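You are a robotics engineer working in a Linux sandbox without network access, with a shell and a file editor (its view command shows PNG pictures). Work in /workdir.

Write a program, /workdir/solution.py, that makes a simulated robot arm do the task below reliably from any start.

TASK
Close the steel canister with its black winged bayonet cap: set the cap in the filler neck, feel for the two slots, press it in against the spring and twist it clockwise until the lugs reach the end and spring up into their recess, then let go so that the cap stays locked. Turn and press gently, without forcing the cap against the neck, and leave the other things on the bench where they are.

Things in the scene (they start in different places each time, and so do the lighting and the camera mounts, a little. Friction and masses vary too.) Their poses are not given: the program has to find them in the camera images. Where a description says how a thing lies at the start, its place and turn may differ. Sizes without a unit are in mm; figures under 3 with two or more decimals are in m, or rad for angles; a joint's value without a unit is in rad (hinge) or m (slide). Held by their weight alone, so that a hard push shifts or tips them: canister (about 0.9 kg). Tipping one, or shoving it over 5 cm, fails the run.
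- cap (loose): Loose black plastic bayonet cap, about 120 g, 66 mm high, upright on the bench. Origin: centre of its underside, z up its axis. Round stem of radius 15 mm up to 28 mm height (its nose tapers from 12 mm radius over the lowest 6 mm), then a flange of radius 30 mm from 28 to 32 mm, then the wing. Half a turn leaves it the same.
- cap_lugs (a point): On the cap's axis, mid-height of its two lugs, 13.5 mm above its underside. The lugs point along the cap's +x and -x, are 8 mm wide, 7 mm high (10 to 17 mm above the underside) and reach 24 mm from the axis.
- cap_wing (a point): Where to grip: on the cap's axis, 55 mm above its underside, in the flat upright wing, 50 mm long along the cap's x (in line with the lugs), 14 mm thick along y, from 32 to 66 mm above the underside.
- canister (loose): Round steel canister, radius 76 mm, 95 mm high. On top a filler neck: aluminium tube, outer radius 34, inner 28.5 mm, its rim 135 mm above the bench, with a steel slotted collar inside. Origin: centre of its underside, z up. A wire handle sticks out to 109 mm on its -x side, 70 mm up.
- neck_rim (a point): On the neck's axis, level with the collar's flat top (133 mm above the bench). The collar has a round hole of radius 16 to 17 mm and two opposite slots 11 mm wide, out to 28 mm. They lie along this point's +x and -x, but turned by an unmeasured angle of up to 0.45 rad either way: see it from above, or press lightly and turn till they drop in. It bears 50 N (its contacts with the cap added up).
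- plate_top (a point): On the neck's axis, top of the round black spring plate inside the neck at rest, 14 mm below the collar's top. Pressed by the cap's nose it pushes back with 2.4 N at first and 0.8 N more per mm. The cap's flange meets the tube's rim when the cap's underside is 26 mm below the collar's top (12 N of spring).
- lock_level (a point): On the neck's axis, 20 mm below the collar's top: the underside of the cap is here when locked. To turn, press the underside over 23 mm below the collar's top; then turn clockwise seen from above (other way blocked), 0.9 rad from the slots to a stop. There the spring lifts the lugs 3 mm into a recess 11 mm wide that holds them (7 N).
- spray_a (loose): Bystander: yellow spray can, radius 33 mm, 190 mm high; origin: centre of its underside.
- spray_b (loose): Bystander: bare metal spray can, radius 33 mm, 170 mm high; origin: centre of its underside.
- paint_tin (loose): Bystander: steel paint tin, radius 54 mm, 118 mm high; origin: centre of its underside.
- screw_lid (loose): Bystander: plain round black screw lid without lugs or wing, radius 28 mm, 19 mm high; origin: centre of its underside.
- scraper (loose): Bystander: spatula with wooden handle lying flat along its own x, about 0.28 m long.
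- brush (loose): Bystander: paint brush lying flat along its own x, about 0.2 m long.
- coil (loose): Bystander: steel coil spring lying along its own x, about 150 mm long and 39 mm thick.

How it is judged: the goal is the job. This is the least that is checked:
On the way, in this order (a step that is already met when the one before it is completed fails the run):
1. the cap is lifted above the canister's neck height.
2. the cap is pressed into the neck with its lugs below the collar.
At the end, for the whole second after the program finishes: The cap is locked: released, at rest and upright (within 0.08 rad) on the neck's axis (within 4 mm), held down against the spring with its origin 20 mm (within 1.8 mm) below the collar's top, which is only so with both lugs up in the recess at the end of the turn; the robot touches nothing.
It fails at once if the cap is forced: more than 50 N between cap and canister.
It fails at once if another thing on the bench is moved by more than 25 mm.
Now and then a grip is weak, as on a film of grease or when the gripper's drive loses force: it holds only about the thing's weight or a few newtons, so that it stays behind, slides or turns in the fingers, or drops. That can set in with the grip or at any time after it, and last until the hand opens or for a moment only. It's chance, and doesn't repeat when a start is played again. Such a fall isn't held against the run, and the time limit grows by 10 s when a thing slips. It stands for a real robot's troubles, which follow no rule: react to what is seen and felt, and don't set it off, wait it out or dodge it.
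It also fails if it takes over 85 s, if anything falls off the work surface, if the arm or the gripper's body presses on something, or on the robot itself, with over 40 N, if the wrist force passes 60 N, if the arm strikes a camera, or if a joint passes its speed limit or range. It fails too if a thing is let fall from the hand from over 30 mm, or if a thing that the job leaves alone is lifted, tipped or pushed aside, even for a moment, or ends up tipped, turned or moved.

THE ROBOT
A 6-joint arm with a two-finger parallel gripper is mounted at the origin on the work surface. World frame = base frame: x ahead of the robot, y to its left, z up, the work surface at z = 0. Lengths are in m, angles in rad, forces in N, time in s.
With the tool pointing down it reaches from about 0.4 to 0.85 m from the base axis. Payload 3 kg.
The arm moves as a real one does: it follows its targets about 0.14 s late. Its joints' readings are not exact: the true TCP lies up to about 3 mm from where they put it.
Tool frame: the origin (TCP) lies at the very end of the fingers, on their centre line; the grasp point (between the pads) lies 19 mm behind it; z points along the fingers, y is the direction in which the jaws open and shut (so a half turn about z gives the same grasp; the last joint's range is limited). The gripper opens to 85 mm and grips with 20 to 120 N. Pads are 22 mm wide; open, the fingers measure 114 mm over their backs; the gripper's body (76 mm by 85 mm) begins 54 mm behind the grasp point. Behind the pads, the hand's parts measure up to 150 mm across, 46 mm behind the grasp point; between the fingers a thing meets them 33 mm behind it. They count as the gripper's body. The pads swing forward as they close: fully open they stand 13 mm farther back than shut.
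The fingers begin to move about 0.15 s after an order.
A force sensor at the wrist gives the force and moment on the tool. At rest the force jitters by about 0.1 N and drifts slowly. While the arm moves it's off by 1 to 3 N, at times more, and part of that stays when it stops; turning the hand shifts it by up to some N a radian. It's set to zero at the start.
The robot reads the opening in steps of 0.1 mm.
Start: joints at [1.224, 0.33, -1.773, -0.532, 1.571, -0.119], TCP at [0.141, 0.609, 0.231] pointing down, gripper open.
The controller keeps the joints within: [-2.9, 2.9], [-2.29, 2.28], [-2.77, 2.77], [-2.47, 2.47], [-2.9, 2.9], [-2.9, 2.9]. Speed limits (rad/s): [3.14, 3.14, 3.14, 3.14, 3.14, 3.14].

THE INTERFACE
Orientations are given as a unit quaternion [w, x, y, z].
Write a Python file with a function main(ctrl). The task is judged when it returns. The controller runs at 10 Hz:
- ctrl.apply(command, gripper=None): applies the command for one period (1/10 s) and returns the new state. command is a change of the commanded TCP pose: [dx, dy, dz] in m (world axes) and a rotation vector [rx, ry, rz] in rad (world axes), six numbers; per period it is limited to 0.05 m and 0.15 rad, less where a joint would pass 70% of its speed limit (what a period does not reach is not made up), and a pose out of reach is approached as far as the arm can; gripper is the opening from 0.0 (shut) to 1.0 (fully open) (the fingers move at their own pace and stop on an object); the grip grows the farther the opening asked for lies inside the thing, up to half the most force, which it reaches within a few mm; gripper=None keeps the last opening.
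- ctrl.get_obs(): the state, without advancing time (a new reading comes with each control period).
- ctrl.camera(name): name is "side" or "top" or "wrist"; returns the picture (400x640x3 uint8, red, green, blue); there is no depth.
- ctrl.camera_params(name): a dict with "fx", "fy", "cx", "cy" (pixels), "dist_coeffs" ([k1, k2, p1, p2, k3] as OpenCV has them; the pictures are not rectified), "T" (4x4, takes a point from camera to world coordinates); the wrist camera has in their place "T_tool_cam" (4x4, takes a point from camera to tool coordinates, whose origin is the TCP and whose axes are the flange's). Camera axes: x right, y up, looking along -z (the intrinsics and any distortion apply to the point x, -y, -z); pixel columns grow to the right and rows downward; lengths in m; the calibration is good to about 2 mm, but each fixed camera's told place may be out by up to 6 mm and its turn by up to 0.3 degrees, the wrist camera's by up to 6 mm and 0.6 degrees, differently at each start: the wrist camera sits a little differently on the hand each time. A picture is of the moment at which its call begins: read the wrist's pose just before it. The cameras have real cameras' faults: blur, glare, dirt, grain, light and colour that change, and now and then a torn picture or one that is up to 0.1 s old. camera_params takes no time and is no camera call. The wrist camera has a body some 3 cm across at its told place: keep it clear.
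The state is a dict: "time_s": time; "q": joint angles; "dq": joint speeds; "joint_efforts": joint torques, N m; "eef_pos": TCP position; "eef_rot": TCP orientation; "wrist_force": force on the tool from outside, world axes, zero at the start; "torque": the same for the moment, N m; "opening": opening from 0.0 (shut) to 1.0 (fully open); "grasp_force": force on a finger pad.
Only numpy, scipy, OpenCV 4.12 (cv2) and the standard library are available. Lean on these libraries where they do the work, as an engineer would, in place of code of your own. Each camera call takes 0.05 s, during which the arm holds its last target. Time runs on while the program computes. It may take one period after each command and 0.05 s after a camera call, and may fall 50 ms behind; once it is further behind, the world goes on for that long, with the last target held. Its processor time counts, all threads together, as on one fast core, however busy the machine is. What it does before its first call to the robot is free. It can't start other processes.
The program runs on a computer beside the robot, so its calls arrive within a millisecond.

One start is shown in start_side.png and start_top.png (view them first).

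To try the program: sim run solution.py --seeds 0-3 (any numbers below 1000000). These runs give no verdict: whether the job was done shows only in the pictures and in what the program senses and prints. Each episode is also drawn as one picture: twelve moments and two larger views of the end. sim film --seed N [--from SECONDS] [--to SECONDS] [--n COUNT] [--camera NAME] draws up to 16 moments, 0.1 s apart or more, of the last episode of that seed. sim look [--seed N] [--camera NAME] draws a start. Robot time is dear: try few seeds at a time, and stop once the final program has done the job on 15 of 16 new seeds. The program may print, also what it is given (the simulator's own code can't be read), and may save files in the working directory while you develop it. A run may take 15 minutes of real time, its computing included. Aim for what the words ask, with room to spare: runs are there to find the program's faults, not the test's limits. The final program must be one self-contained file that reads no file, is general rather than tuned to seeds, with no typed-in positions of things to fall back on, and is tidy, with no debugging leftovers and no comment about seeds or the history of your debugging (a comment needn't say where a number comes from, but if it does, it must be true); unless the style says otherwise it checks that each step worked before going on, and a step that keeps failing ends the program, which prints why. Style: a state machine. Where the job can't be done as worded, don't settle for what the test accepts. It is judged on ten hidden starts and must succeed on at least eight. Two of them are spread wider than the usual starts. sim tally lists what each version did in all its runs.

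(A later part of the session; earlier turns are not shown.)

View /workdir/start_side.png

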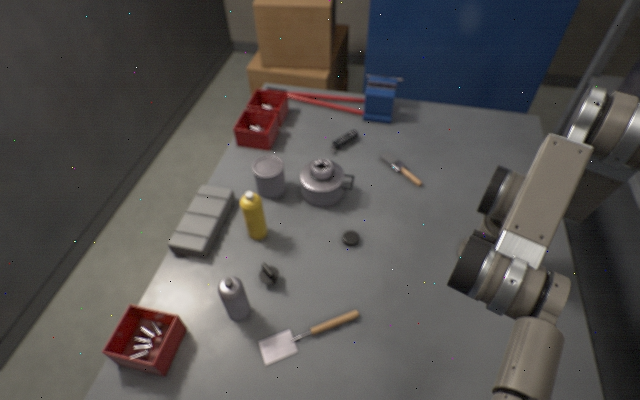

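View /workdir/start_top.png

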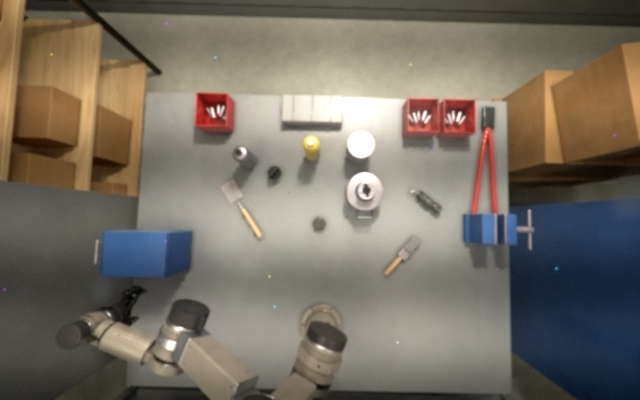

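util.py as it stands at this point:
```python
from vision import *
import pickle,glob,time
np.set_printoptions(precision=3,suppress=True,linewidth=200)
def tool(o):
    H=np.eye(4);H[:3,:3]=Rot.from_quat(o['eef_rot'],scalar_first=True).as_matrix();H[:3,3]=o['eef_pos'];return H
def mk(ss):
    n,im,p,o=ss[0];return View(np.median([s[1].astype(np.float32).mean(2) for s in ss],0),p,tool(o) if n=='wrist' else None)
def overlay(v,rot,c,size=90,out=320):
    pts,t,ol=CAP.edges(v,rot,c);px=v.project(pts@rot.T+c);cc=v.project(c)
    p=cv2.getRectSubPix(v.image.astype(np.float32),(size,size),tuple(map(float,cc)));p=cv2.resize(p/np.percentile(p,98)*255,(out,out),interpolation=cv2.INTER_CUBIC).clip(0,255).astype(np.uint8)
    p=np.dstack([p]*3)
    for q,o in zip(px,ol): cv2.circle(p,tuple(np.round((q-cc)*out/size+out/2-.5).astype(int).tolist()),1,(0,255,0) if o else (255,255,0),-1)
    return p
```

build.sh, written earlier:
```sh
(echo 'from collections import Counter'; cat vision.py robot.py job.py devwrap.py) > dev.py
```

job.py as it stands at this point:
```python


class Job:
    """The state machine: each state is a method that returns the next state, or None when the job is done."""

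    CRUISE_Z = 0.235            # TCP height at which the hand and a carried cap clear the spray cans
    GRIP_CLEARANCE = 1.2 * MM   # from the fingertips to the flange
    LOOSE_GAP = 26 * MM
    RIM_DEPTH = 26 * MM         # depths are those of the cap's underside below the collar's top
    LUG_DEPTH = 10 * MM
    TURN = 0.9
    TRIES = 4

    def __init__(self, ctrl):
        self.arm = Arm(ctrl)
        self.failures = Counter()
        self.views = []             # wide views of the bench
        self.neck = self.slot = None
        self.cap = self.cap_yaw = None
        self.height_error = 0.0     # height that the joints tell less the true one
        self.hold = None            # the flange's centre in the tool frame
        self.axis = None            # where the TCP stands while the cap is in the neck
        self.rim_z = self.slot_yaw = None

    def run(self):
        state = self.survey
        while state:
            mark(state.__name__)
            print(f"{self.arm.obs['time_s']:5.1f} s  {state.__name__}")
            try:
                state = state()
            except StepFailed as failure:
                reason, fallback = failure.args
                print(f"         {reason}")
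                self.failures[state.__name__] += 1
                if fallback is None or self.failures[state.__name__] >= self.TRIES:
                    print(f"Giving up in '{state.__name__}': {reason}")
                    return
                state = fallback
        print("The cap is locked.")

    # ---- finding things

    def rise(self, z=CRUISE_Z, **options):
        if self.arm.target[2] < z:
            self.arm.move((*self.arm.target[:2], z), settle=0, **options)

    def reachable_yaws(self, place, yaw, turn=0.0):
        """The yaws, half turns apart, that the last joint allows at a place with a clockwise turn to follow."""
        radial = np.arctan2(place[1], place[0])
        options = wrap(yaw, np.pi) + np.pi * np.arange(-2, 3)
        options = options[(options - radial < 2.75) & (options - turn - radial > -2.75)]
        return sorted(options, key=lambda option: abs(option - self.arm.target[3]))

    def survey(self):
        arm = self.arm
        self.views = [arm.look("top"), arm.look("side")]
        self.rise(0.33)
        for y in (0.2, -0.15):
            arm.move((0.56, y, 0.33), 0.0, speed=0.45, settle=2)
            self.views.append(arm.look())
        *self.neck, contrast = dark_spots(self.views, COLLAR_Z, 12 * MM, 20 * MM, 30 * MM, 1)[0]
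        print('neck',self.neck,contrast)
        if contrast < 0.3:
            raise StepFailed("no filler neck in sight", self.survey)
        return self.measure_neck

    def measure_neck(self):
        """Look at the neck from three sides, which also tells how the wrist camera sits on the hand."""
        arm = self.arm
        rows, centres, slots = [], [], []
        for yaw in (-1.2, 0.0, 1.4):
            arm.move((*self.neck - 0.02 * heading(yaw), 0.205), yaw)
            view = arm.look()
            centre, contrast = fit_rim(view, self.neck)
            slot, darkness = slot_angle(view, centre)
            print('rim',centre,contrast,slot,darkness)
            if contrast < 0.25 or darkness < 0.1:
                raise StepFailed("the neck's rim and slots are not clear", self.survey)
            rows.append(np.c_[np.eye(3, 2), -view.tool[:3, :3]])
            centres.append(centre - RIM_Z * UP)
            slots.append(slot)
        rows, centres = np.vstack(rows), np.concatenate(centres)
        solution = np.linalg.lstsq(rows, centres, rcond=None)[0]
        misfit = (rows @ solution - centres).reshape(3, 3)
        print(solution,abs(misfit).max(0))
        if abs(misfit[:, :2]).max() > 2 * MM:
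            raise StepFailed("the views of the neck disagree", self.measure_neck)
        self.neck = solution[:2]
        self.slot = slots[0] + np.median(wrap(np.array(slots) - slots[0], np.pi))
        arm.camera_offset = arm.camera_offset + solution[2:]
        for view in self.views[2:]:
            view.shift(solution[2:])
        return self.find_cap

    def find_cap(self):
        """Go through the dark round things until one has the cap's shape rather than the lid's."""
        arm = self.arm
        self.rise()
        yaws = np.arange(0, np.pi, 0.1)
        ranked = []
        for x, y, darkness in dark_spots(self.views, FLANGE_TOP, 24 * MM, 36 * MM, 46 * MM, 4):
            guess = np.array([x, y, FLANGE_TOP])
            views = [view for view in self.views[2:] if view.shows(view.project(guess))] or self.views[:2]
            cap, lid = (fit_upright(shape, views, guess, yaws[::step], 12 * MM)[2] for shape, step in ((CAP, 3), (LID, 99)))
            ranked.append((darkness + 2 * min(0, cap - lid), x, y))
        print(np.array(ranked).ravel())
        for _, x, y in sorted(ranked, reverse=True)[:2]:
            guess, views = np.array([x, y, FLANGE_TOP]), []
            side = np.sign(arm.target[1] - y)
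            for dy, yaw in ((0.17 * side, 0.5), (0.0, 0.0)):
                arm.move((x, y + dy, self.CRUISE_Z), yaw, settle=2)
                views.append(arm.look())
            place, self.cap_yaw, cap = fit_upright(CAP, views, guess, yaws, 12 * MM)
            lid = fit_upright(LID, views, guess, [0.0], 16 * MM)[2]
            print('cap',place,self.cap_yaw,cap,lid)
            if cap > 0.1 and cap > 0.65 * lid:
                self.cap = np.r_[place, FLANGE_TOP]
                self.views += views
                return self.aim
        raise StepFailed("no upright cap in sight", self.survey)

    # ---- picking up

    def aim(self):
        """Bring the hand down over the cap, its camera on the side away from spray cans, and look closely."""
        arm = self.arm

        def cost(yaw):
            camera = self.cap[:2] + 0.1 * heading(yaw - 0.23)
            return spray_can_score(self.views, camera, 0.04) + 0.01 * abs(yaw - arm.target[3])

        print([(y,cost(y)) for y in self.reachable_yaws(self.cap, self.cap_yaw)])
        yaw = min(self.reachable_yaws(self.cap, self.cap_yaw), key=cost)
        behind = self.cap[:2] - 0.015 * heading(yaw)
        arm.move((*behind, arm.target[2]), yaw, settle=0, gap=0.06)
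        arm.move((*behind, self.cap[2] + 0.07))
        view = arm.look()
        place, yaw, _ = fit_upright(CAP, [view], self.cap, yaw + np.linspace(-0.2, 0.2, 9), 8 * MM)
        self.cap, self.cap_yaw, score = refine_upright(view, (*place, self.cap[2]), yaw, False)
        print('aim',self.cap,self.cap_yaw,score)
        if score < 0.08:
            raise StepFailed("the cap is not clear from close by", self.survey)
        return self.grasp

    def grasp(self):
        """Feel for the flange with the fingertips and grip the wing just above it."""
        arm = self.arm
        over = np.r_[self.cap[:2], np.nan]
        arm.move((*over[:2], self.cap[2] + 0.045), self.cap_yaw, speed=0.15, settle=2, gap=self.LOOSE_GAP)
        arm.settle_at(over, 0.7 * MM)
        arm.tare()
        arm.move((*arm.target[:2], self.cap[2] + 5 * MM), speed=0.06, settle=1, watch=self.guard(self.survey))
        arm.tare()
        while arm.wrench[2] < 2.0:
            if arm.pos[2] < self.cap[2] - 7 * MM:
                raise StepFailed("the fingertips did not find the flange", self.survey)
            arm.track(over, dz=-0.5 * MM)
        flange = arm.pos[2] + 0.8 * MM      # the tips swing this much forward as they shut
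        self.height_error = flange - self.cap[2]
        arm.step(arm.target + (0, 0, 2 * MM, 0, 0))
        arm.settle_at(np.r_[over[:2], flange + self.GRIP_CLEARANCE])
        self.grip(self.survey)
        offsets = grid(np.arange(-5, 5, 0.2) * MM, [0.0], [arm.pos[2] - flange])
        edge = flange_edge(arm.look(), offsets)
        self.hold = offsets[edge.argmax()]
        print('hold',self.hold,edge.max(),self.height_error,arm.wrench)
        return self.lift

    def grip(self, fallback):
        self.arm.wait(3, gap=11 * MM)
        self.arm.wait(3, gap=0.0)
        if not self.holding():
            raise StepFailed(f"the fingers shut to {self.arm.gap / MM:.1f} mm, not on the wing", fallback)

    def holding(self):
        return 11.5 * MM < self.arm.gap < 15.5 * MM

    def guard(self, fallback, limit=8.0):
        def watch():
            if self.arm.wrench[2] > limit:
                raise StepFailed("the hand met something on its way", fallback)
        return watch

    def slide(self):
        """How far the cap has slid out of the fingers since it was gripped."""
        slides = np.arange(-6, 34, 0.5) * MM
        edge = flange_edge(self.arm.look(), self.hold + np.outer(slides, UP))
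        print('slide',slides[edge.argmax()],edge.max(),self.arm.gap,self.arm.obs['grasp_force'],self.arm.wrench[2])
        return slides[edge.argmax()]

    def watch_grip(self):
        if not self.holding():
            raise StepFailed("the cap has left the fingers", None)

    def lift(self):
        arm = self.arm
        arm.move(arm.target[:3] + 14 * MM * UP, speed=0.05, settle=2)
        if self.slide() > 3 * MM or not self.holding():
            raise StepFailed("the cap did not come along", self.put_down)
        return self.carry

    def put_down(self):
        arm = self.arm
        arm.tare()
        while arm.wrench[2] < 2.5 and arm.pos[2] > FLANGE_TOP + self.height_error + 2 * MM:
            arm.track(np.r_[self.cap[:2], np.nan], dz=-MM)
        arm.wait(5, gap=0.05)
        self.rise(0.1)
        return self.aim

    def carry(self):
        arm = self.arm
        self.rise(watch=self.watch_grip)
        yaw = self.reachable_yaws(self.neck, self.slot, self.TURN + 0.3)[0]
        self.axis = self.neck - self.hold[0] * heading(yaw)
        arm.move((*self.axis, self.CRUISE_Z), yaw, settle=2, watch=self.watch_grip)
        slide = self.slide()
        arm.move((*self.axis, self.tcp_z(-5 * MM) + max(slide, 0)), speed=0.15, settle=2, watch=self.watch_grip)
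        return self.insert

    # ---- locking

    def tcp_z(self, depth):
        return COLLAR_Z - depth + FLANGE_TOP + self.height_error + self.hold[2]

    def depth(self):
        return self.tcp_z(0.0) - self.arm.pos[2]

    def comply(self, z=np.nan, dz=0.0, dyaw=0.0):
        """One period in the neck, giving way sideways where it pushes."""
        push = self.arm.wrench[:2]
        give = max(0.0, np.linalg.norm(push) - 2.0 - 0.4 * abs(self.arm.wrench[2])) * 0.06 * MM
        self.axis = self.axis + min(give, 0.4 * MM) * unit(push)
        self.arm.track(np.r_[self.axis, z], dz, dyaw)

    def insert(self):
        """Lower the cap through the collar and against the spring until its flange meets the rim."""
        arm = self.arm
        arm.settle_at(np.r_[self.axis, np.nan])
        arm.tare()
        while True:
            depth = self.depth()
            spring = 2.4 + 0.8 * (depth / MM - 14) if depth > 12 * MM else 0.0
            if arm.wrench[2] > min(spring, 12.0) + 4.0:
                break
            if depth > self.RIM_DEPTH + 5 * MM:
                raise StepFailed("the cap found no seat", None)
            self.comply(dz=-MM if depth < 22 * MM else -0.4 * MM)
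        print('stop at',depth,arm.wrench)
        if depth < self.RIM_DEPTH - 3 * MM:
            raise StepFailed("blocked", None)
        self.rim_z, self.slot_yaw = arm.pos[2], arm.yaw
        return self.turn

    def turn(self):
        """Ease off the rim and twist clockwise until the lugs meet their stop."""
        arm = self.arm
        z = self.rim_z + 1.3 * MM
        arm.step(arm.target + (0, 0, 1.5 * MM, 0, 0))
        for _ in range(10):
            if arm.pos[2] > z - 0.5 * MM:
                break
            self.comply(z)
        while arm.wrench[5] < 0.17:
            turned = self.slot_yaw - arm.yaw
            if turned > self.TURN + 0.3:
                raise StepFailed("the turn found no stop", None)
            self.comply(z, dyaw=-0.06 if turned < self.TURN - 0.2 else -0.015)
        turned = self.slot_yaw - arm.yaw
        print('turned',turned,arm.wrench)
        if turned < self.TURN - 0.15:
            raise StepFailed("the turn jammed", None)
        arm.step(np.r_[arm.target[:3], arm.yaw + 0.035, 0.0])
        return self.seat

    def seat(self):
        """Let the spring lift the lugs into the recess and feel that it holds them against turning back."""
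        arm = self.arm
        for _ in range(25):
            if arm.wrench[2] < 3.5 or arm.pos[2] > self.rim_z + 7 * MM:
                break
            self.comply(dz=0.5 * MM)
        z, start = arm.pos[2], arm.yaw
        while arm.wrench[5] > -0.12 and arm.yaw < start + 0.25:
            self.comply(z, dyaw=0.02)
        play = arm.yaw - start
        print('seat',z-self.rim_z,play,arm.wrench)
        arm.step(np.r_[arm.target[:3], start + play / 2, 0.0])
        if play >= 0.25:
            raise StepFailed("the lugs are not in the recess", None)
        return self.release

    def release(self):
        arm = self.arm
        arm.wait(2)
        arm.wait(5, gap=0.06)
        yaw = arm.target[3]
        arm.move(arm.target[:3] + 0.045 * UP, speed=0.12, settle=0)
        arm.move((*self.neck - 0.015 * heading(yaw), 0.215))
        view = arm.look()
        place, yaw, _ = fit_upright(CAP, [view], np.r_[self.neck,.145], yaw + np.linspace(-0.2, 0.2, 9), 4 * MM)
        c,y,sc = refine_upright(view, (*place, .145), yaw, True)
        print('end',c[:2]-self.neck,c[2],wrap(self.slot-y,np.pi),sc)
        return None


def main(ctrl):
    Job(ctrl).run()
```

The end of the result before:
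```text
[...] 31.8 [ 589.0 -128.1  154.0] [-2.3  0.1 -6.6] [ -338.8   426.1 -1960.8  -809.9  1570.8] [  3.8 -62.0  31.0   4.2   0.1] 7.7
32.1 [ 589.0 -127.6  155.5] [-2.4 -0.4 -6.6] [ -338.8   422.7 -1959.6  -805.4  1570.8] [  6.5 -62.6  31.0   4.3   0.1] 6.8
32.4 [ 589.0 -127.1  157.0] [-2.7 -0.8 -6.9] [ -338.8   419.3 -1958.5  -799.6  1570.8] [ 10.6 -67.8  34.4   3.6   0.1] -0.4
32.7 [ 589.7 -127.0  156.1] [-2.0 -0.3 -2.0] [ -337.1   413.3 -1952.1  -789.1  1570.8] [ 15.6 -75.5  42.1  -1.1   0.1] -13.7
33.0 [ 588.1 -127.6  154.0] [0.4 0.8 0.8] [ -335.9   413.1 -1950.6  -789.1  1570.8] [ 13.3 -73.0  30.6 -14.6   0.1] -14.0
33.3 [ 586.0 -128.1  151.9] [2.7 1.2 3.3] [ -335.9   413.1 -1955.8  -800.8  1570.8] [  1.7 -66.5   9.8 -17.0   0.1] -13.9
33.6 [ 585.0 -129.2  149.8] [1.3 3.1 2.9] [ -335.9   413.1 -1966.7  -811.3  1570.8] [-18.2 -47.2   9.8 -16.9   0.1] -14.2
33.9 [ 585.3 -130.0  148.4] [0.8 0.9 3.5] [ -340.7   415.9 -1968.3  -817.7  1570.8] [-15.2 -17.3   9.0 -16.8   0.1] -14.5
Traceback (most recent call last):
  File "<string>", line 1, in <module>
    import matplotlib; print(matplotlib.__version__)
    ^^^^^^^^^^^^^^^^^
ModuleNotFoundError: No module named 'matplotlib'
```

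```bash
cd /workdir; cat > kin.py <<'E'
from util import *
import sys
from scipy.optimize import least_squares
s,l,m=pickle.load(open(f'data/r_4127338.pkl','rb'))
Q=np.array([o['q'] for c,g,o in l]);P=np.array([o['eef_pos'] for c,g,o in l]);t=np.array([o['time_s'] for c,g,o in l])
r=P[:,0]*np.cos(Q[:,0])+P[:,1]*np.sin(Q[:,0]);n=-P[:,0]*np.sin(Q[:,0])+P[:,1]*np.cos(Q[:,0])
def basis(Q):
    a=Q[...,1];b=a-Q[...,2];c=b+Q[...,3]
    return np.stack([a*0+1,np.sin(a),np.cos(a),np.sin(b),np.cos(b),np.sin(c),np.cos(c)],-1)
B=basis(Q);print(n.mean(),n.std(),(Q[:,1]-Q[:,2]+Q[:,3])[::60])
cr=np.linalg.lstsq(B,r)[0];cz=np.linalg.lstsq(B,P[:,2])[0];print(cr,cz,(B@cr-r).std(),(B@cz-P[:,2]).std())
def ik(p,q0):
    rr=np.sqrt(p[0]**2+p[1]**2-n.mean()**2);q1=np.arctan2(p[1],p[0])-np.arctan2(n.mean(),rr)
    f=lambda x:np.array([q1,x[0],x[1],np.pi/2-x[0]+x[1]])
    x=least_squares(lambda x:[basis(f(x))@cr-rr,basis(f(x))@cz-p[2]],q0[1:3],xtol=1e-12,gtol=1e-14).x;return f(x)
np.set_printoptions(precision=1,floatmode='fixed')
for i,(c,g,o) in enumerate(l):
    if 15.5<t[i]<20.3 or 27<t[i]<33:
        print('%.1f'%t[i],(ik(c[:3]+s[0][3]['eef_pos'],Q[i])-Q[i,:4])*1e3,(Q[i]-Q[i-1])[:4]*1e3,o['joint_efforts'][:4],'%.1f'%np.linalg.norm(o['wrist_force']))
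E
python3 kin.py
```

```text
0.07419024467137748 1.4847500246760797e-05 [1.572 1.579 1.578 1.57  1.57  1.578]
[0.    0.362 0.    0.315 0.    0.232 0.227] [ 0.276  0.     0.362  0.     0.315 -0.227  0.232] 4.510655255127394e-12 1.3941772679610348e-09
15.5 [  0.1  16.0  -2.7 -16.3] [ -0.7  14.2  -1.5 -14.1] [-15.2 -10.5  -2.3 -13.6] 0.8
15.6 [  0.4  10.2  -1.6 -10.6] [ -0.3  10.3  -0.9 -10.0] [-15.4 -11.1  -2.7 -13.4] 0.9
15.7 [ 0.3  4.3 -1.2 -4.8] [ 0.0  5.9 -0.4 -5.8] [-14.3 -11.8  -2.8 -13.3] 0.9
15.8 [ 0.4  2.2 -0.9 -2.8] [-0.0  2.0 -0.2 -2.1] [-13.4 -11.2  -3.0 -13.3] 1.2
15.9 [ 0.4  1.8 -0.8 -2.2] [-0.0  0.5 -0.2 -0.6] [-12.3 -10.9  -3.1 -13.3] 1.2
16.0 [ 0.4  1.7 -0.7 -2.0] [-0.0  0.1 -0.1 -0.2] [-11.3 -10.8  -3.1 -13.3] 1.1
16.1 [ 0.5  2.6 -2.0 -4.4] [ 0.0  0.2 -0.3 -0.3] [-10.1 -10.5  -3.2 -13.4] 1.1
16.2 [ 0.7  2.9 -2.3 -5.2] [-0.0  0.7 -1.2 -1.8] [ -8.4 -10.6  -3.2 -13.4] 1.1
16.3 [ 0.8  3.1 -2.1 -5.2] [ 0.0  1.0 -1.3 -2.3] [ -6.7 -10.6  -3.2 -13.4] 0.8
16.4 [ 1.0  3.4 -1.4 -4.8] [ 0.0  1.1 -1.2 -2.3] [ -4.6 -10.6  -3.2 -13.4] 1.1
16.5 [ 1.2  3.6 -0.8 -4.4] [-0.0  1.3 -0.7 -2.0] [ -2.3 -10.5  -3.2 -13.4] 1.0
16.6 [ 1.4  3.7 -0.4 -4.1] [ 0.0  1.5 -0.2 -1.7] [  0.3 -10.6  -3.2 -13.3] 1.2
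16.7 [ 1.6  3.8 -0.1 -4.0] [ 0.0  1.6 -0.0 -1.5] [  3.1 -10.6  -2.9 -13.3] 1.3
16.8 [ 1.8  3.8  0.1 -4.0] [-0.0  1.6  0.0 -1.4] [  6.3 -10.7  -2.1 -13.4] 1.1
16.9 [ 2.1  3.9  0.5 -3.9] [-0.0  1.6  0.0 -1.4] [  9.7 -10.6  -0.8 -13.3] 1.1
17.0 [ 2.3  3.9  1.0 -3.7] [-0.0  1.7 -0.0 -1.3] [ 13.4 -10.7   1.3 -13.3] 1.2
17.1 [ 2.5  4.0  1.6 -3.6] [ 0.1  1.7  0.0 -1.2] [ 17.4 -10.7   4.4 -13.3] 1.0
17.2 [ 2.2  4.0  2.5 -3.5] [ 0.4  1.7 -0.1 -1.1] [ 15.7 -10.8   8.6 -13.3] 1.0
17.3 [ 0.9  4.1  3.4 -3.3] [ 1.3  1.8  0.1 -1.0] [ 15.4 -10.7  14.3 -13.3] 1.5
17.4 [ 0.1  4.8  4.6 -1.6] [ 0.5  1.2  0.1 -2.3] [ 16.3  -4.5  20.0 -10.6] 14.6
17.5 [ 0.1 -2.0  4.2  5.4] [ 0.0  0.5  0.0 -1.1] [ 15.9 -11.8  22.1  -8.2] 18.6
17.6 [-0.6 -4.0  4.8  8.0] [ 0.0  0.0 -0.0 -0.0] [ 15.0 -34.0  22.9  -2.9] 18.5
17.7 [-1.2 -6.0  5.3 10.5] [ 0.0 -0.0  0.0  0.0] [ 13.1 -48.0  24.4   1.7] 18.5
17.8 [-1.7 -7.9  5.9 13.0] [-0.0 -0.0 -0.0  0.0] [ 11.2 -60.5  26.2   6.0] 18.5
17.9 [-2.3 -9.2  5.6 12.7] [ 0.0 -0.7  0.9  2.9] [  9.2 -62.9  24.0   4.1] 12.0
18.0 [-2.9 -9.8  5.8 11.9] [-0.0 -1.3  0.4  3.4] [  7.3 -67.2  25.3   3.3] 4.4
18.1 [-3.5 -9.1  5.8  8.7] [ 0.0 -2.5  0.9  5.8] [  3.0 -71.3  28.3   1.8] 1.1
18.2 [-4.1 -5.9  4.3  6.0] [-0.0 -4.5  2.6  5.2] [ -2.4 -69.7  27.6   2.2] 1.1
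18.3 [-4.6 -1.8  1.8  1.3] [-0.0 -3.5  2.2  3.8] [ -8.7 -68.9  27.5   2.0] 1.2
18.4 [-5.3  1.3 -0.6 -3.0] [ 0.0 -1.5  0.9  1.1] [-15.6 -68.7  27.4   1.7] 1.1
18.5 [-5.3  2.8 -2.8 -6.7] [-0.6 -0.0 -0.1  0.0] [-16.0 -64.5  23.5  -1.7] 1.1
18.6 [ -3.6   4.3  -5.0 -10.3] [-2.1  0.0  0.0 -0.0] [-15.5 -55.5  15.8  -8.2] 1.2
18.7 [ -1.9   5.8  -7.2 -13.5] [-1.5  0.0  0.0 -0.5] [-15.4 -43.0   5.0 -14.8] 1.2
18.8 [-1.1  5.8 -7.2 -7.6] [-0.8 -0.0  0.0 -5.9] [-15.4 -30.5  -6.3 -13.1] 1.2
18.9 [-0.7  5.8 -4.7 -5.0] [-0.4  0.0 -2.4 -2.5] [-15.5 -20.2  -3.0 -13.4] 1.1
19.0 [-0.6  5.8 -3.2 -3.1] [-0.1 -0.1 -1.6 -1.9] [-16.3 -10.1  -4.6 -12.2] 4.2
19.1 [-0.6  5.8 -2.5 -2.2] [-0.0  0.0 -0.7 -1.0] [-16.6  -4.0  -6.0 -11.3] 7.2
19.2 [-0.6  5.3 -2.5 -1.1] [-0.0  0.5 -0.0 -1.1] [-16.6  -3.8  -6.7 -10.0] 15.2
19.3 [-0.6  5.3 -2.5 -1.0] [ 0.1  0.0  0.0 -0.0] [-16.6  -3.6  -6.7 -10.0] 15.5
19.6 [-0.6  0.4 -2.7  3.6] [-0.0 -0.0 -0.0  0.0] [-16.6 -15.4  -6.9  -8.1] 15.4
19.7 [-0.6 -9.4 -3.1 12.9] [-0.0  0.0 -0.0  0.0] [-16.6 -53.7  -7.7  -0.7] 15.5
19.8 [ -0.6 -20.9  -2.2  22.6] [ 0.0 -3.0 -1.3  4.6] [-16.7 -75.7  -2.2   2.9] 2.3
19.9 [ -0.6 -18.7  -1.2  17.5] [ -0.0 -11.9  -1.2  14.7] [-17.0 -71.7  -2.4   1.9] 1.5
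20.0 [ -0.6 -11.3  -1.0  10.5] [ -0.0 -12.3  -0.2  11.7] [-17.3 -69.2  -2.5   1.9] 1.7
20.1 [-0.6 -3.4 -0.8  3.1] [ 0.0 -7.8 -0.2  7.4] [-17.6 -68.2  -2.4   1.7] 1.5
20.2 [-0.6 -0.3 -0.6  0.1] [-0.0 -3.1 -0.1  3.1] [-17.9 -68.9  -2.2   1.7] 1.6
27.1 [-6.7  2.9 -2.2 -2.8] [-0.4  1.2 -0.6 -2.1] [-18.5  -4.5   0.4 -11.4] 11.1
27.2 [-6.5  2.8 -2.2 -2.5] [-0.4  0.9 -0.6 -1.6] [-18.5  -4.4   0.1 -11.4] 11.5
27.3 [-6.3  2.8 -2.3 -2.4] [-0.3  0.8 -0.5 -1.4] [-18.6  -4.2  -0.1 -11.2] 11.8
27.4 [-6.3  2.8 -2.4 -2.3] [-0.1  0.7 -0.5 -1.5] [-18.7  -4.0  -0.3 -11.1] 12.1
27.5 [-6.2  3.0 -2.2 -2.1] [-0.0  0.7 -0.5 -1.4] [-18.7  -3.8  -0.4 -11.0] 12.1
27.6 [-6.2  3.0 -2.2 -2.1] [ 0.0  0.9 -0.4 -1.3] [-18.7  -3.8  -0.5 -11.0] 12.6
27.7 [-6.2  3.1 -2.2 -1.9] [-0.0  0.8 -0.3 -1.4] [-18.8  -2.2  -0.9 -10.7] 16.1
27.8 [-6.2  3.3 -2.6 -1.8] [ 0.0  0.6 -0.2 -1.5] [-18.7  -0.5  -1.4 -10.3] 19.5
27.9 [-6.1 -0.3 -1.1  3.8] [-0.0  0.2 -0.2 -0.8] [-18.6  -5.3  -1.1  -9.3] 20.0
28.0 [-6.1 -1.6 -1.3  4.9] [ 0.0  0.0 -0.0  0.0] [-18.5 -18.0   0.6  -5.7] 19.9
28.1 [-6.0 -3.0 -1.4  6.1] [-0.0 -0.0 -0.0  0.0] [-18.2 -27.1   0.7  -3.1] 19.8
28.2 [-5.9 -4.4 -1.6  7.4] [-0.0  0.1 -0.0 -0.0] [-17.9 -35.6   0.4  -0.9] 19.8
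28.3 [-5.9 -5.7 -1.7  8.6] [ 0.0  0.0  0.0 -0.0] [-17.7 -43.9  -0.0   1.1] 19.9
28.4 [-5.7 -7.1 -1.8  9.8] [-0.0 -0.0 -0.1  0.0] [-17.5 -52.2  -0.5   3.1] 19.9
28.5 [-5.7 -8.4 -1.9 11.1] [-0.0 -0.0  0.0 -0.0] [-17.2 -60.7  -0.9   5.1] 19.9
28.6 [-5.6 -9.1 -2.0 11.0] [ 0.0 -0.7 -0.0  1.3] [-16.9 -60.8  -1.3   4.3] 11.1
28.7 [-5.5 -9.1 -2.0 11.2] [ 0.0 -1.2  0.0  1.0] [-16.6 -60.6  -1.4   4.8] 11.2
28.8 [-5.4 -8.6 -1.7 11.0] [-0.1 -1.1 -0.0  1.0] [-16.4 -60.4  -1.1   5.1] 11.4
28.9 [-5.3 -8.0 -1.7 10.5] [ 0.0 -0.8  0.0  0.9] [-16.0 -60.4  -0.6   5.1] 11.1
29.0 [-5.2 -7.7 -1.6  9.7] [-0.1 -0.3 -0.1  0.8] [-15.9 -60.8  -0.4   4.5] 9.4
29.1 [-5.2 -7.5 -1.4  9.4] [ 0.1 -0.1 -0.0  0.4] [-15.7 -61.0  -0.1   4.2] 9.7
29.2 [-5.1 -7.3 -1.2  9.3] [-0.0 -0.0  0.0  0.2] [-15.4 -60.3   0.5   4.2] 9.8
29.3 [-5.0 -7.1 -0.8  9.3] [-0.0  0.1 -0.0  0.1] [-15.2 -59.1   1.5   4.2] 9.4
29.4 [-5.0 -7.0 -0.3  9.4] [-0.0 -0.0 -0.0  0.3] [-14.9 -58.2   2.8   3.9] 9.8
29.5 [-4.8 -6.9  0.2  9.3] [-0.1 -0.0  0.0  0.5] [-14.7 -57.5   4.3   3.8] 9.8
29.6 [-4.5 -6.8  1.0  9.6] [-0.2 -0.0 -0.0  0.4] [-14.4 -56.8   6.3   3.8] 9.7
29.7 [-4.1 -6.6  1.8  9.8] [-0.1 -0.0  0.0  0.5] [-13.9 -56.2   8.7   3.9] 10.0
29.8 [-3.9 -6.6  2.8 10.0] [0.0 0.0 0.0 0.7] [-13.1 -55.7  11.6   3.9] 10.6
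29.9 [-3.6 -6.5  4.1 10.4] [ 0.0 -0.0 -0.0  0.8] [-12.2 -55.2  15.2   4.0] 11.1
30.0 [-3.3 -6.5  5.7 10.9] [-0.1  0.0  0.0  1.1] [-11.4 -54.8  19.6   4.0] 11.6
30.1 [-3.1 -6.4  7.6 11.8] [-0.0 -0.0  0.0  1.1] [-10.6 -54.4  25.0   4.9] 15.6
30.2 [-2.8 -6.4  9.7 13.1] [-0.0 -0.0  0.2  0.9] [ -9.6 -54.1  28.9   6.1] 20.4
30.3 [-2.5 -6.4 10.4 12.7] [0.1 0.0 1.8 2.8] [ -8.6 -53.9  29.9   4.8] 14.6
30.4 [-2.2 -6.3 10.8 12.1] [ 0.0 -0.0  1.8  2.8] [ -7.6 -53.8  31.6   4.0] 10.9
30.5 [-1.9 -6.3 10.9 11.4] [-0.0  0.0  1.8  2.6] [ -6.7 -53.7  32.8   3.4] 9.7
30.6 [-1.7 -6.4 10.8 10.9] [-0.0  0.0  1.8  2.1] [ -5.9 -53.7  33.3   3.1] 9.8
30.7 [-1.5 -6.4 10.3 10.2] [0.0 0.0 1.6 1.8] [ -5.1 -53.9  33.4   3.0] 9.7
30.8 [-1.2 -6.4  9.7  9.6] [ 0.0 -0.0  1.2  1.3] [ -4.2 -54.2  33.5   3.0] 9.9
30.9 [-0.9 -6.5  9.0  9.0] [-0.0  0.0  0.8  0.9] [ -3.3 -54.5  33.4   3.0] 9.5
31.0 [-0.7 -6.6  8.6  8.5] [ 0.0 -0.0  0.4  0.4] [ -2.5 -54.9  33.3   3.0] 9.6
31.1 [-0.5 -6.6  8.2  8.4] [ 0.0 -0.0  0.2 -0.0] [ -1.6 -55.3  33.0   3.1] 8.3
31.2 [-0.2 -6.7  8.0  8.4] [0.0 0.0 0.2 0.0] [ -0.7 -55.8  32.3   3.1] 8.1
31.3 [-0.1 -6.8  8.0  8.3] [-0.1  0.0 -0.1  0.0] [ -0.2 -56.1  32.1   3.0] 7.9
31.4 [ 0.1 -7.9  8.3  9.9] [ 0.0 -0.0  0.1 -0.1] [  0.3 -58.9  32.4   3.6] 9.2
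31.5 [ 0.4 -9.2  8.4 11.3] [-0.0 -0.0 -0.0  0.0] [  1.2 -65.5  33.1   5.4] 9.2
31.6 [ 0.6 -9.5  8.1 11.2] [ 0.0 -0.9  0.4  1.5] [  2.0 -61.2  30.5   4.2] 9.1
31.7 [ 0.9 -9.3  8.1 11.1] [-0.0 -1.4  0.4  1.6] [  2.9 -61.9  31.1   4.1] 8.7
31.8 [ 1.2 -9.3  8.2 11.2] [-0.0 -1.2  0.3  1.4] [  3.8 -62.0  31.0   4.2] 8.2
31.9 [ 1.5 -9.3  8.1 11.2] [ 0.0 -1.1  0.4  1.5] [  4.8 -62.2  31.0   4.2] 7.9
32.0 [ 1.7 -9.3  8.1 11.2] [-0.0 -1.1  0.3  1.5] [  5.6 -62.4  31.0   4.2] 7.9
32.1 [ 2.0 -9.3  8.1 11.2] [-0.0 -1.1  0.4  1.5] [  6.5 -62.6  31.0   4.3] 7.7
32.2 [ 2.3 -9.4  8.1 11.2] [ 0.0 -1.1  0.4  1.5] [  7.4 -62.7  31.0   4.3] 7.5
32.3 [ 2.5 -9.4  8.1 11.2] [ 0.0 -1.1  0.4  1.5] [  8.3 -62.9  31.0   4.3] 7.2
32.4 [ 2.7 -9.3  8.1 10.1] [ 0.0 -1.3  0.4  2.7] [ 10.6 -67.8  34.4   3.6] 4.2
32.5 [ 3.0 -6.7  7.3  3.2] [-0.1 -2.4  1.2  7.0] [ 15.4 -75.0  41.4  -0.4] 11.6
32.6 [ 2.9 -3.3  6.2  0.3] [ 0.3 -2.3  2.3  3.0] [ 16.0 -76.7  43.2  -1.3] 14.5
32.7 [ 1.6 -0.2  3.1 -2.2] [ 1.3 -1.3  2.8  0.5] [ 15.6 -75.5  42.1  -1.1] 13.8
32.8 [ 0.3  0.8 -0.1 -4.8] [ 1.0 -0.2  1.4 -0.0] [ 15.3 -75.2  42.3  -3.2] 13.5
32.9 [-0.6  1.1 -2.8 -7.8] [0.3 0.0 0.1 0.0] [ 15.3 -74.1  38.9  -7.7] 14.1
33.0 [ -1.4   1.4  -5.5 -10.8] [-0.0 -0.0 -0.0  0.0] [ 13.3 -73.0  30.6 -14.6] 14.1
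```

```bash
cd /workdir; python3 - <<'E'
s=open('robot.py').read()
a=s.index('    def track');b=s.index('    def wait')
s=s[:a]+'''    def nudge(self, dz=0.0, dyaw=0.0, sideways=(0.0, 0.0)):
        self.step(self.target + (*sideways, dz, dyaw, 0.0))

    def settle(self, periods=12):
        """Wait for the joints, which stick, to bring the hand over its target."""
        for _ in range(periods):
            if np.linalg.norm((self.target[:3] - self.pos)[:2]) < 0.7 * MM:
                break
            self.step()

'''+s[b:]
open('robot.py','w').write(s)
s=open('job.py').read()
a=s.index('    def grasp(self)');b=s.index('    def release')
s=s[:a]+'''    def grasp(self):
        arm = self.arm
        arm.move(self.cap + 0.045 * UP, self.cap_yaw, speed=0.15, settle=2, gap=self.LOOSE_GAP)
        arm.tare()
        arm.move(self.cap + self.GRIP_CLEARANCE * UP, speed=0.07, settle=3, watch=self.guard(self.survey))
        arm.settle()
        pre=(self.cap-arm.pos)@arm.tool[:3,:3]
        self.grip(self.survey)
        offsets = grid(np.arange(-5, 5, 0.2) * MM, [0.0], [arm.pos[2] - self.cap[2]])
        edge = flange_edge(arm.look(), offsets)
        self.hold = offsets[edge.argmax()]
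        print('hold',self.hold,pre,edge.max(),arm.wrench)
        return self.lift

    def grip(self, fallback):
        self.arm.wait(2, gap=11 * MM)
        self.arm.wait(3, gap=0.0)
        if not self.holding():
            raise StepFailed(f"the fingers shut to {self.arm.gap / MM:.1f} mm, not on the wing", fallback)

    def holding(self):
        return 11.5 * MM < self.arm.gap < 15.5 * MM

    def guard(self, fallback, limit=8.0):
        def watch():
            if self.arm.wrench[2] > limit:
                raise StepFailed("the hand met something on its way", fallback)
        return watch

    def slide(self):
        """How far the cap has slid out of the fingers since it was gripped."""
        slides = np.arange(-6, 34, 0.5) * MM
        edge = flange_edge(self.arm.look(), self.hold + np.outer(slides, UP))
        print('slide',slides[edge.argmax()],edge.max(),self.arm.gap,self.arm.obs['grasp_force'],self.arm.wrench[2])
        return slides[edge.argmax()]

    def watch_grip(self):
        if not self.holding():
            self.arm.wait(10);self.arm.look();self.arm.look('top');self.arm.look('side')
            raise StepFailed("the cap has left the fingers", None)

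    def lift(self):
        arm = self.arm
        arm.move(arm.target[:3] + 10 * MM * UP, speed=0.05, settle=3)
        if self.slide() > 3 * MM or not self.holding():
            raise StepFailed("the cap did not come along", self.put_down)
        return self.carry

    def put_down(self):
        arm = self.arm
        arm.tare()
        while arm.wrench[2] < 2.5 and arm.pos[2] > FLANGE_TOP + 5 * MM:
            arm.nudge(dz=-MM)
        arm.wait(5, gap=0.05)
        self.rise(0.1)
        return self.aim

    def carry(self):
        arm = self.arm
        self.rise(watch=self.watch_grip)
        yaw = self.reachable_yaws(self.neck, self.slot, self.TURN + 0.3)[0]
        over = self.neck - self.hold[0] * heading(yaw)
        arm.move((*over, self.CRUISE_Z), yaw, settle=2, watch=self.watch_grip)
        slide = self.slide()
        if slide > 2 * MM:
            self.hold[2] += slide
        arm.move((*over, self.tcp_z(-5 * MM)), speed=0.15, settle=2, watch=self.watch_grip)
        return self.insert

    # ---- locking

    def tcp_z(self, depth):
        return COLLAR_Z - depth + FLANGE_TOP + self.hold[2]

    def depth(self):
        return self.tcp_z(0.0) - self.arm.pos[2]

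    def insert(self):
        """Lower the cap through the collar until the spring plate gives way under its nose."""
        arm = self.arm
        arm.settle()
        arm.tare()
        self.slot_yaw = arm.yaw
        while self.depth() < 18 * MM:
            self.watch_grip()
            if arm.wrench[2] > 5.0 + spring_force(self.depth() + 2 * MM):
                print(self.depth(),arm.wrench)
                raise StepFailed("blocked", None)
            arm.nudge(dz=-MM)
        self.press_force = spring_force(24.5 * MM)
        print('in',self.depth(),arm.wrench)
        return self.press

    def press(self):
        """Press on until the spring's force tells that the lugs are below the collar."""
        arm = self.arm
        while arm.wrench[2] < self.press_force + 2.0 * (self.depth() < 23.5 * MM):
            if self.depth() > 45 * MM:
                raise StepFailed("the spring does not push back", None)
            arm.nudge(dz=-0.8 * MM if arm.wrench[2] < 8.5 else -0.3 * MM)
        print('pressed',self.depth(),arm.wrench)
        return self.turn

    def turn(self):
        """Twist clockwise until the lugs meet their stop."""
        arm = self.arm
        while arm.wrench[5] < self.STOP_TORQUE:
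            turned = self.slot_yaw - arm.yaw
            if not self.holding():
                raise StepFailed("the wing turns in the fingers", None)
            if turned > self.TURN + 0.3:
                raise StepFailed("the turn found no stop", None)
            arm.nudge(dz=-0.3 * MM * (arm.wrench[2] < 9.3), dyaw=-0.06 if 0.1 < turned < self.TURN - 0.15 else -0.015)
        turned = self.slot_yaw - arm.yaw
        print('turned',turned,self.depth(),arm.wrench)
        arm.step(np.r_[arm.target[:3], arm.yaw + 0.035, 0.0])
        if turned < self.TURN - 0.15:
            raise StepFailed("the turn jammed", None)
        return self.seat

    def seat(self):
        """Let the spring lift the lugs into the recess and feel that it holds them against turning back."""
        arm = self.arm
        arm.wait(2)
        low = arm.pos[2]
        for _ in range(25):
            if arm.wrench[2] < 5.0 or arm.pos[2] > low + 3 * MM:
                break
            arm.nudge(dz=0.8 * MM if arm.pos[2] < low + 0.5 * MM else 0.4 * MM, sideways=0.05 * MM * arm.wrench[:2])
        start = arm.yaw
        while arm.wrench[5] > -self.STOP_TORQUE and arm.yaw < start + 0.25:
            arm.nudge(dyaw=0.015)
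        play = arm.yaw - start
        print('seat',arm.pos[2]-low,play,arm.wrench)
        arm.step(np.r_[arm.target[:3], start + play / 2 - 0.02, 0.0])
        if play >= 0.25:
            raise StepFailed("the lugs are not in the recess", None)
        return self.release

'''+s[b:]
s=s.replace("GRIP_CLEARANCE = 1.2 * MM ","GRIP_CLEARANCE = 3.5 * MM ").replace("    TRIES = 4","    STOP_TORQUE = 0.15\n    TRIES = 4")
s=s.replace('class Job:','''def spring_force(depth):
    return 2.4 + 0.8 * (depth / MM - 14) if depth > 14 * MM else 0.0


class Job:''').replace("arm.wait(5, gap=0.06)","arm.wait(6, gap=0.07)")
open('job.py','w').write(s)
E
sh build.sh; sim run dev.py --seeds 4-9 | grep -v -e drawn -e '^    rim' -e printed
```

```text
seed 4: ran (33.71 s, 0.41 s of it while the program computed)
  peaks (forces smoothed over 0.04 s; joint_speed as a share of its limit): {'wrist_N': 11.16, 'joint_speed': 0.52}
      0.0 s  survey
    neck [np.float64(0.5800000000000003), np.float64(-0.11999999999999966)] 0.7933886170387268
      4.2 s  measure_neck
    [ 0.5824 -0.1256 -0.0006  0.0011 -0.0073] [0.0006 0.0005 0.0008]
      9.4 s  find_cap
    [ 0.6804  0.536   0.18    0.25    0.432   0.02    0.4053  0.856  -0.436   0.3881  0.856   0.444 ]
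    cap [0.531 0.174] 0.1 0.2176293134689331 0.2592497766017914
     12.1 s  aim
    [(np.float64(0.10000000000000009), np.float64(0.03776145184519036))]
    aim [0.5321 0.1756 0.032 ] 0.04448985549503384 0.24348340928554535
     13.5 s  grasp
    hold [-0.0018  0.      0.0043] [-0.0004  0.0003  0.0043] 0.6550166 [ 0.2525  0.0006  0.8282 -0.0013 -0.0475  0.0122]
     16.1 s  lift
    slide 0.0 0.7234138 0.012934133489461359 59.286763072013855 -1.3072943594299147
     17.1 s  carry
    slide -0.002 0.85086745 0.012934133489461359 59.164318442344666 -0.8399064367779131
     20.5 s  insert
    in 0.018893570003221144 [-2.9022  0.8308  5.9359  0.2197  0.6171 -0.0009]
     23.4 s  press
    pressed 0.02499037630564302 [-4.7013  1.7822 10.8275  0.3602  1.0261  0.0139]
     24.6 s  turn
    turned 0.9538007616538084 0.025274113625264355 [-1.6153 -0.0061 11.1426  0.0448  0.4614  0.1892]
     27.6 s  seat
    seat 0.003563088121985414 0.08396317849440105 [-1.6217 -0.7752  8.0836 -0.2148  0.3686 -0.1726]
     30.3 s  release
    end [0.0005 0.0008] 0.1414947475415669 0.8859310230353321 0.28358563780784607
    The cap is locked.
    log 4127338
seed 5: ran (36.61 s, 0.41 s of it while the program computed)
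  peaks (forces smoothed over 0.04 s; joint_speed as a share of its limit): {'wrist_N': 10.42, 'joint_speed': 0.62}
      0.0 s  survey
    neck [np.float64(0.5000000000000002), np.float64(-0.1679999999999997)] 0.7897130489349365
      4.2 s  measure_neck
    [ 0.5001 -0.168  -0.0038 -0.0007 -0.0049] [0.0003 0.0002 0.0002]
      9.4 s  find_cap
    [ 0.5877  0.4     0.16    0.3956  0.568  -0.372   0.3443  0.528  -0.44    0.3005  0.384   0.492 ]
    cap [0.395 0.168] 2.1 0.19530920684337616 0.21143648773431778
     12.1 s  aim
    [(np.float64(-1.041592653589793), np.float64(0.11472690367554118)), (np.float64(2.1), np.float64(0.06058113677799702))]
    aim [0.3937 0.1722 0.032 ] 2.112499360628723 0.19257158041000366
     15.3 s  grasp
    hold [-0.0016  0.      0.004 ] [-0.0003  0.0004  0.0039] 0.86117023 [-0.148   0.2621  1.1641  0.0121  0.0731 -0.0089]
     18.1 s  lift
    slide 0.0005 0.88678944 0.013048594847775177 58.41150999069214 -1.3569288995115756
     19.1 s  carry
    slide -0.001 0.85046923 0.013048594847775177 58.41247916221619 -1.0508536544048517
     23.8 s  insert
    in 0.018879566959256966 [-3.6327  1.4719  6.6865  0.2788  0.7371 -0.0009]
     26.7 s  press
    pressed 0.02390668374427296 [-3.9278  1.9258 11.0029  0.4346  0.8141 -0.0005]
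     27.7 s  turn
    turned 0.92342940400139 0.024303425212664764 [-2.6921  0.474  10.3606  0.0192  0.4388  0.1553]
     30.5 s  seat
    seat 0.0033716167270408104 0.08460009921814726 [-0.6002 -0.3185  7.6515 -0.077   0.0301 -0.2154]
     33.2 s  release
    end [0.0004 0.0013] 0.1384721144131316 0.8477540066904137 0.2893935441970825
    The cap is locked.
    log 4216310
seed 6: ran (33.66 s, 0.46 s of it while the program computed)
  peaks (forces smoothed over 0.04 s; joint_speed as a share of its limit): {'wrist_N': 10.61, 'joint_speed': 0.56}
      0.0 s  survey
    neck [np.float64(0.4880000000000002), np.float64(-0.09599999999999964)] 0.7898976802825928
      4.2 s  measure_neck
    [ 0.4897 -0.0969 -0.0003 -0.0008  0.004 ] [0.0004 0.0004 0.0016]
      9.4 s  find_cap
    [ 0.6331  0.536   0.22    0.2919  0.344   0.032   0.4041  0.856  -0.448   0.3533  0.492  -0.116 ]
    cap [0.537 0.219] 0.1 0.17402970790863037 0.17427505552768707
     12.2 s  aim
    [(np.float64(0.10000000000000009), np.float64(0.03876924212330154))]
    aim [0.538  0.2222 0.032 ] 0.17590742244934812 0.16123655438423157
     13.5 s  grasp
    hold [-0.003   0.      0.0043] [-0.0003  0.0005  0.0043] 0.61788607 [ 0.4737  0.0554  1.1559 -0.0008 -0.0585  0.021 ]
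     16.4 s  lift
    slide 0.001 0.7574697 0.012934133489461359 59.3787556886673 -1.6690620354135628
     17.3 s  carry
    slide 0.0005 0.80679566 0.012934133489461359 59.28072452545166 -1.1098257582318294
     20.8 s  insert
    in 0.01892059055578943 [-2.4123  0.5929  6.5106  0.1846  0.5406 -0.0046]
     23.7 s  press
    pressed 0.024553779069410614 [-3.8743  1.2555 11.0322  0.3152  0.8962 -0.0074]
     24.7 s  turn
    turned 0.9327830049759313 0.024759764384706534 [-2.2296 -2.4615 10.7005 -0.3842  0.4136  0.1735]
     27.6 s  seat
    seat 0.0036993274933198594 0.08360930660464361 [-0.3074 -0.6207  7.7464  0.0038 -0.0277 -0.1523]
     30.2 s  release
    end [-0.0011  0.0028] 0.13904300494681493 0.8661316727616071 0.18961992859840393
    The cap is locked.
    log 4487976
seed 7: ran (42.23 s, 0.38 s of it while the program computed)
  peaks (forces smoothed over 0.04 s; joint_speed as a share of its limit): {'wrist_N': 10.94, 'joint_speed': 0.5}
      0.0 s  survey
    neck [np.float64(0.43600000000000017), np.float64(-0.031999999999999584)] 0.6633996168772379
      4.2 s  measure_neck
    [ 0.4341 -0.0348  0.0004  0.0027 -0.0004] [0.0002 0.0002 0.0001]
      9.4 s  find_cap
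    [ 0.656   0.624   0.04    0.2617  0.32    0.076   0.3749  0.5    -0.416   0.384   0.548  -0.36  ]
    cap [0.626 0.038] 2.7 0.20100311934947968 0.21052326261997223
     12.1 s  aim
    [(np.float64(-0.44159265358979294), np.float64(0.056030019398397544)), (np.float64(2.7), np.float64(0.055643626150109676))]
    aim [0.628  0.0387 0.032 ] 2.5866689942660437 0.1676555871963501
     15.8 s  grasp
    hold [-0.0016  0.      0.004 ] [-0.0003 -0.0001  0.0039] 0.74570805 [-0.3462  0.1515 -1.493   0.0096  0.0207  0.0048]
     18.4 s  lift
    slide 0.011 0.67931783 0.013849824355971898 2.842320241034031 -0.24303716927183028
             the cap did not come along
     19.4 s  put_down
     21.7 s  aim
    [(np.float64(2.5866689942660432), np.float64(0.030451431537845308)), (np.float64(-0.5549236593237499), np.float64(0.0784122640305778))]
    aim [0.6274 0.0374 0.032 ] 2.5149195907926014 0.17275826632976532
     22.2 s  grasp
    hold [-0.0014  0.      0.004 ] [-0.0003 -0.0001  0.0039] 0.7529528 [ 0.1868 -0.2597  1.5464 -0.0428 -0.0228  0.0165]
     24.9 s  lift
    slide 0.0005 0.8325655 0.013048594847775177 59.24256920814514 -1.4222598782238352
     25.8 s  carry
    slide 0.001 0.764818 0.013048594847775177 59.1783481836319 -0.9075670472239878
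     29.0 s  insert
    in 0.01896655742951764 [-3.0037  0.1078  6.6096  0.052   0.6878  0.0332]
     31.9 s  press
    pressed 0.02447860797156623 [-4.8338  0.8875 11.0104  0.2119  1.1113  0.0218]
     33.0 s  turn
    turned 0.9688474449290083 0.024531212884817605 [ 2.8609 -0.6147 10.1824 -0.0544 -0.5275  0.1809]
     36.1 s  seat
    seat 0.0037635494408795322 0.11400207246079952 [ 1.8772  0.1441  7.9316  0.0565 -0.2739 -0.2141]
     38.8 s  release
    end [-0.0019  0.0006] 0.14249454745957768 0.9041946928441629 0.2899263799190521
    The cap is locked.
    log 4084740
seed 8: ran (36.13 s, 0.33 s of it while the program computed)
  peaks (forces smoothed over 0.04 s; joint_speed as a share of its limit): {'wrist_N': 11.13, 'joint_speed': 0.52}
      0.0 s  survey
    neck [np.float64(0.5120000000000002), np.float64(-0.0519999999999996)] 0.7875535130500794
      4.2 s  measure_neck
    [ 0.5135 -0.0496  0.0013  0.0027 -0.0002] [0.     0.0001 0.0003]
      9.4 s  find_cap
    [ 0.6674  0.476   0.088   0.3971  0.332   0.056   0.5642  0.596  -0.4     0.494   0.796   0.424 ]
    cap [0.474 0.077] 1.5 0.21160775423049927 0.2562789022922516
     12.1 s  aim
    [(np.float64(1.5), np.float64(0.052197535657989125)), (np.float64(-1.6415926535897931), np.float64(0.13117522803655896))]
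    aim [0.4741 0.0787 0.032 ] 1.5079895237556544 0.17305141687393188
     14.9 s  grasp
    hold [-0.0006  0.      0.0041] [-0.0002  0.0004  0.0039] 0.47231674 [ 0.1013  0.0866  0.1072 -0.0063 -0.06    0.0054]
     17.7 s  lift
    slide 0.0 0.6633883 0.013048594847775177 59.1395902633667 -1.2607181709286077
     18.7 s  carry
    slide -0.0015 0.80627644 0.013048594847775177 58.94751727581024 -0.7782015550947292
     22.0 s  insert
    in 0.018002775618354755 [-0.7775  0.6933  2.7847  0.174   0.1206 -0.0069]
     24.8 s  press
    pressed 0.029743078578299054 [-3.4128  2.6054 10.9275  0.5763  0.8079  0.0043]
     26.7 s  turn
    turned 0.9684107248699174 0.029942548289943277 [ 0.1643  3.278  10.8174  0.4424  0.0108  0.1532]
     29.8 s  seat
    seat 0.003577290349906226 0.1260632617311527 [ 0.0488  1.1255  8.3948 -0.0598 -0.0145 -0.1879]
     32.8 s  release
    end [0.0005 0.0003] 0.1417977368606624 0.8856137204363872 0.2432267665863037
    The cap is locked.
    log 4436306
seed 9: ran (34.3 s, 0.4 s of it while the program computed)
  peaks (forces smoothed over 0.04 s; joint_speed as a share of its limit): {'wrist_N': 11.26, 'joint_speed': 0.61}
      0.0 s  survey
    neck [np.float64(0.4880000000000002), np.float64(-0.08399999999999963)] 0.6545994997024536
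      4.2 s  measure_neck
    [ 0.488  -0.0878 -0.0002 -0.0017 -0.0009] [0.0005 0.0006 0.0009]
      9.4 s  find_cap
    [ 0.7     0.664   0.168   0.1223  0.412   0.06    0.2762  0.488  -0.104   0.2708  0.564  -0.388 ]
    cap [0.659 0.166] 2.6 0.16862908750772476 0.16949667036533356
     12.2 s  aim
    [(np.float64(-0.5415926535897935), np.float64(0.04717776776173489)), (np.float64(2.5999999999999996), np.float64(0.06263208415465696))]
    aim [0.6581 0.1681 0.032 ] -0.48829755886504894 0.1450646072626114
     14.2 s  grasp
    hold [-0.0008  0.      0.0043] [-0.0003  0.0004  0.0044] 0.3135464 [-0.3675 -0.4864  1.104  -0.0186  0.0503  0.0002]
     16.9 s  lift
    slide -0.0005 0.45114273 0.012934133489461359 58.92472207546234 -1.4684128743648241
     17.8 s  carry
    slide -0.0025 0.802244 0.012934133489461359 58.91972780227661 -2.0432238161601446
     21.2 s  insert
    in 0.018944675723326615 [-3.3333 -0.865   6.9309 -0.0977  0.7866  0.0046]
     24.1 s  press
    pressed 0.023709413338176055 [-5.6334 -0.0928 10.9193  0.0808  1.2532  0.0036]
     25.1 s  turn
    turned 0.9486637770055274 0.02395356951860375 [-4.1373  0.0972 10.4147  0.1289  0.7007  0.1618]
     28.1 s  seat
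    seat 0.0034878967323904997 0.08413910027935156 [-0.8916 -2.3889  7.6613 -0.4179  0.0924 -0.1729]
     30.9 s  release
    end [-0.0024  0.0014] 0.13949677449853667 0.8942625962890265 0.18101713061332703
    The cap is locked.
    log 4220437
6 run
```

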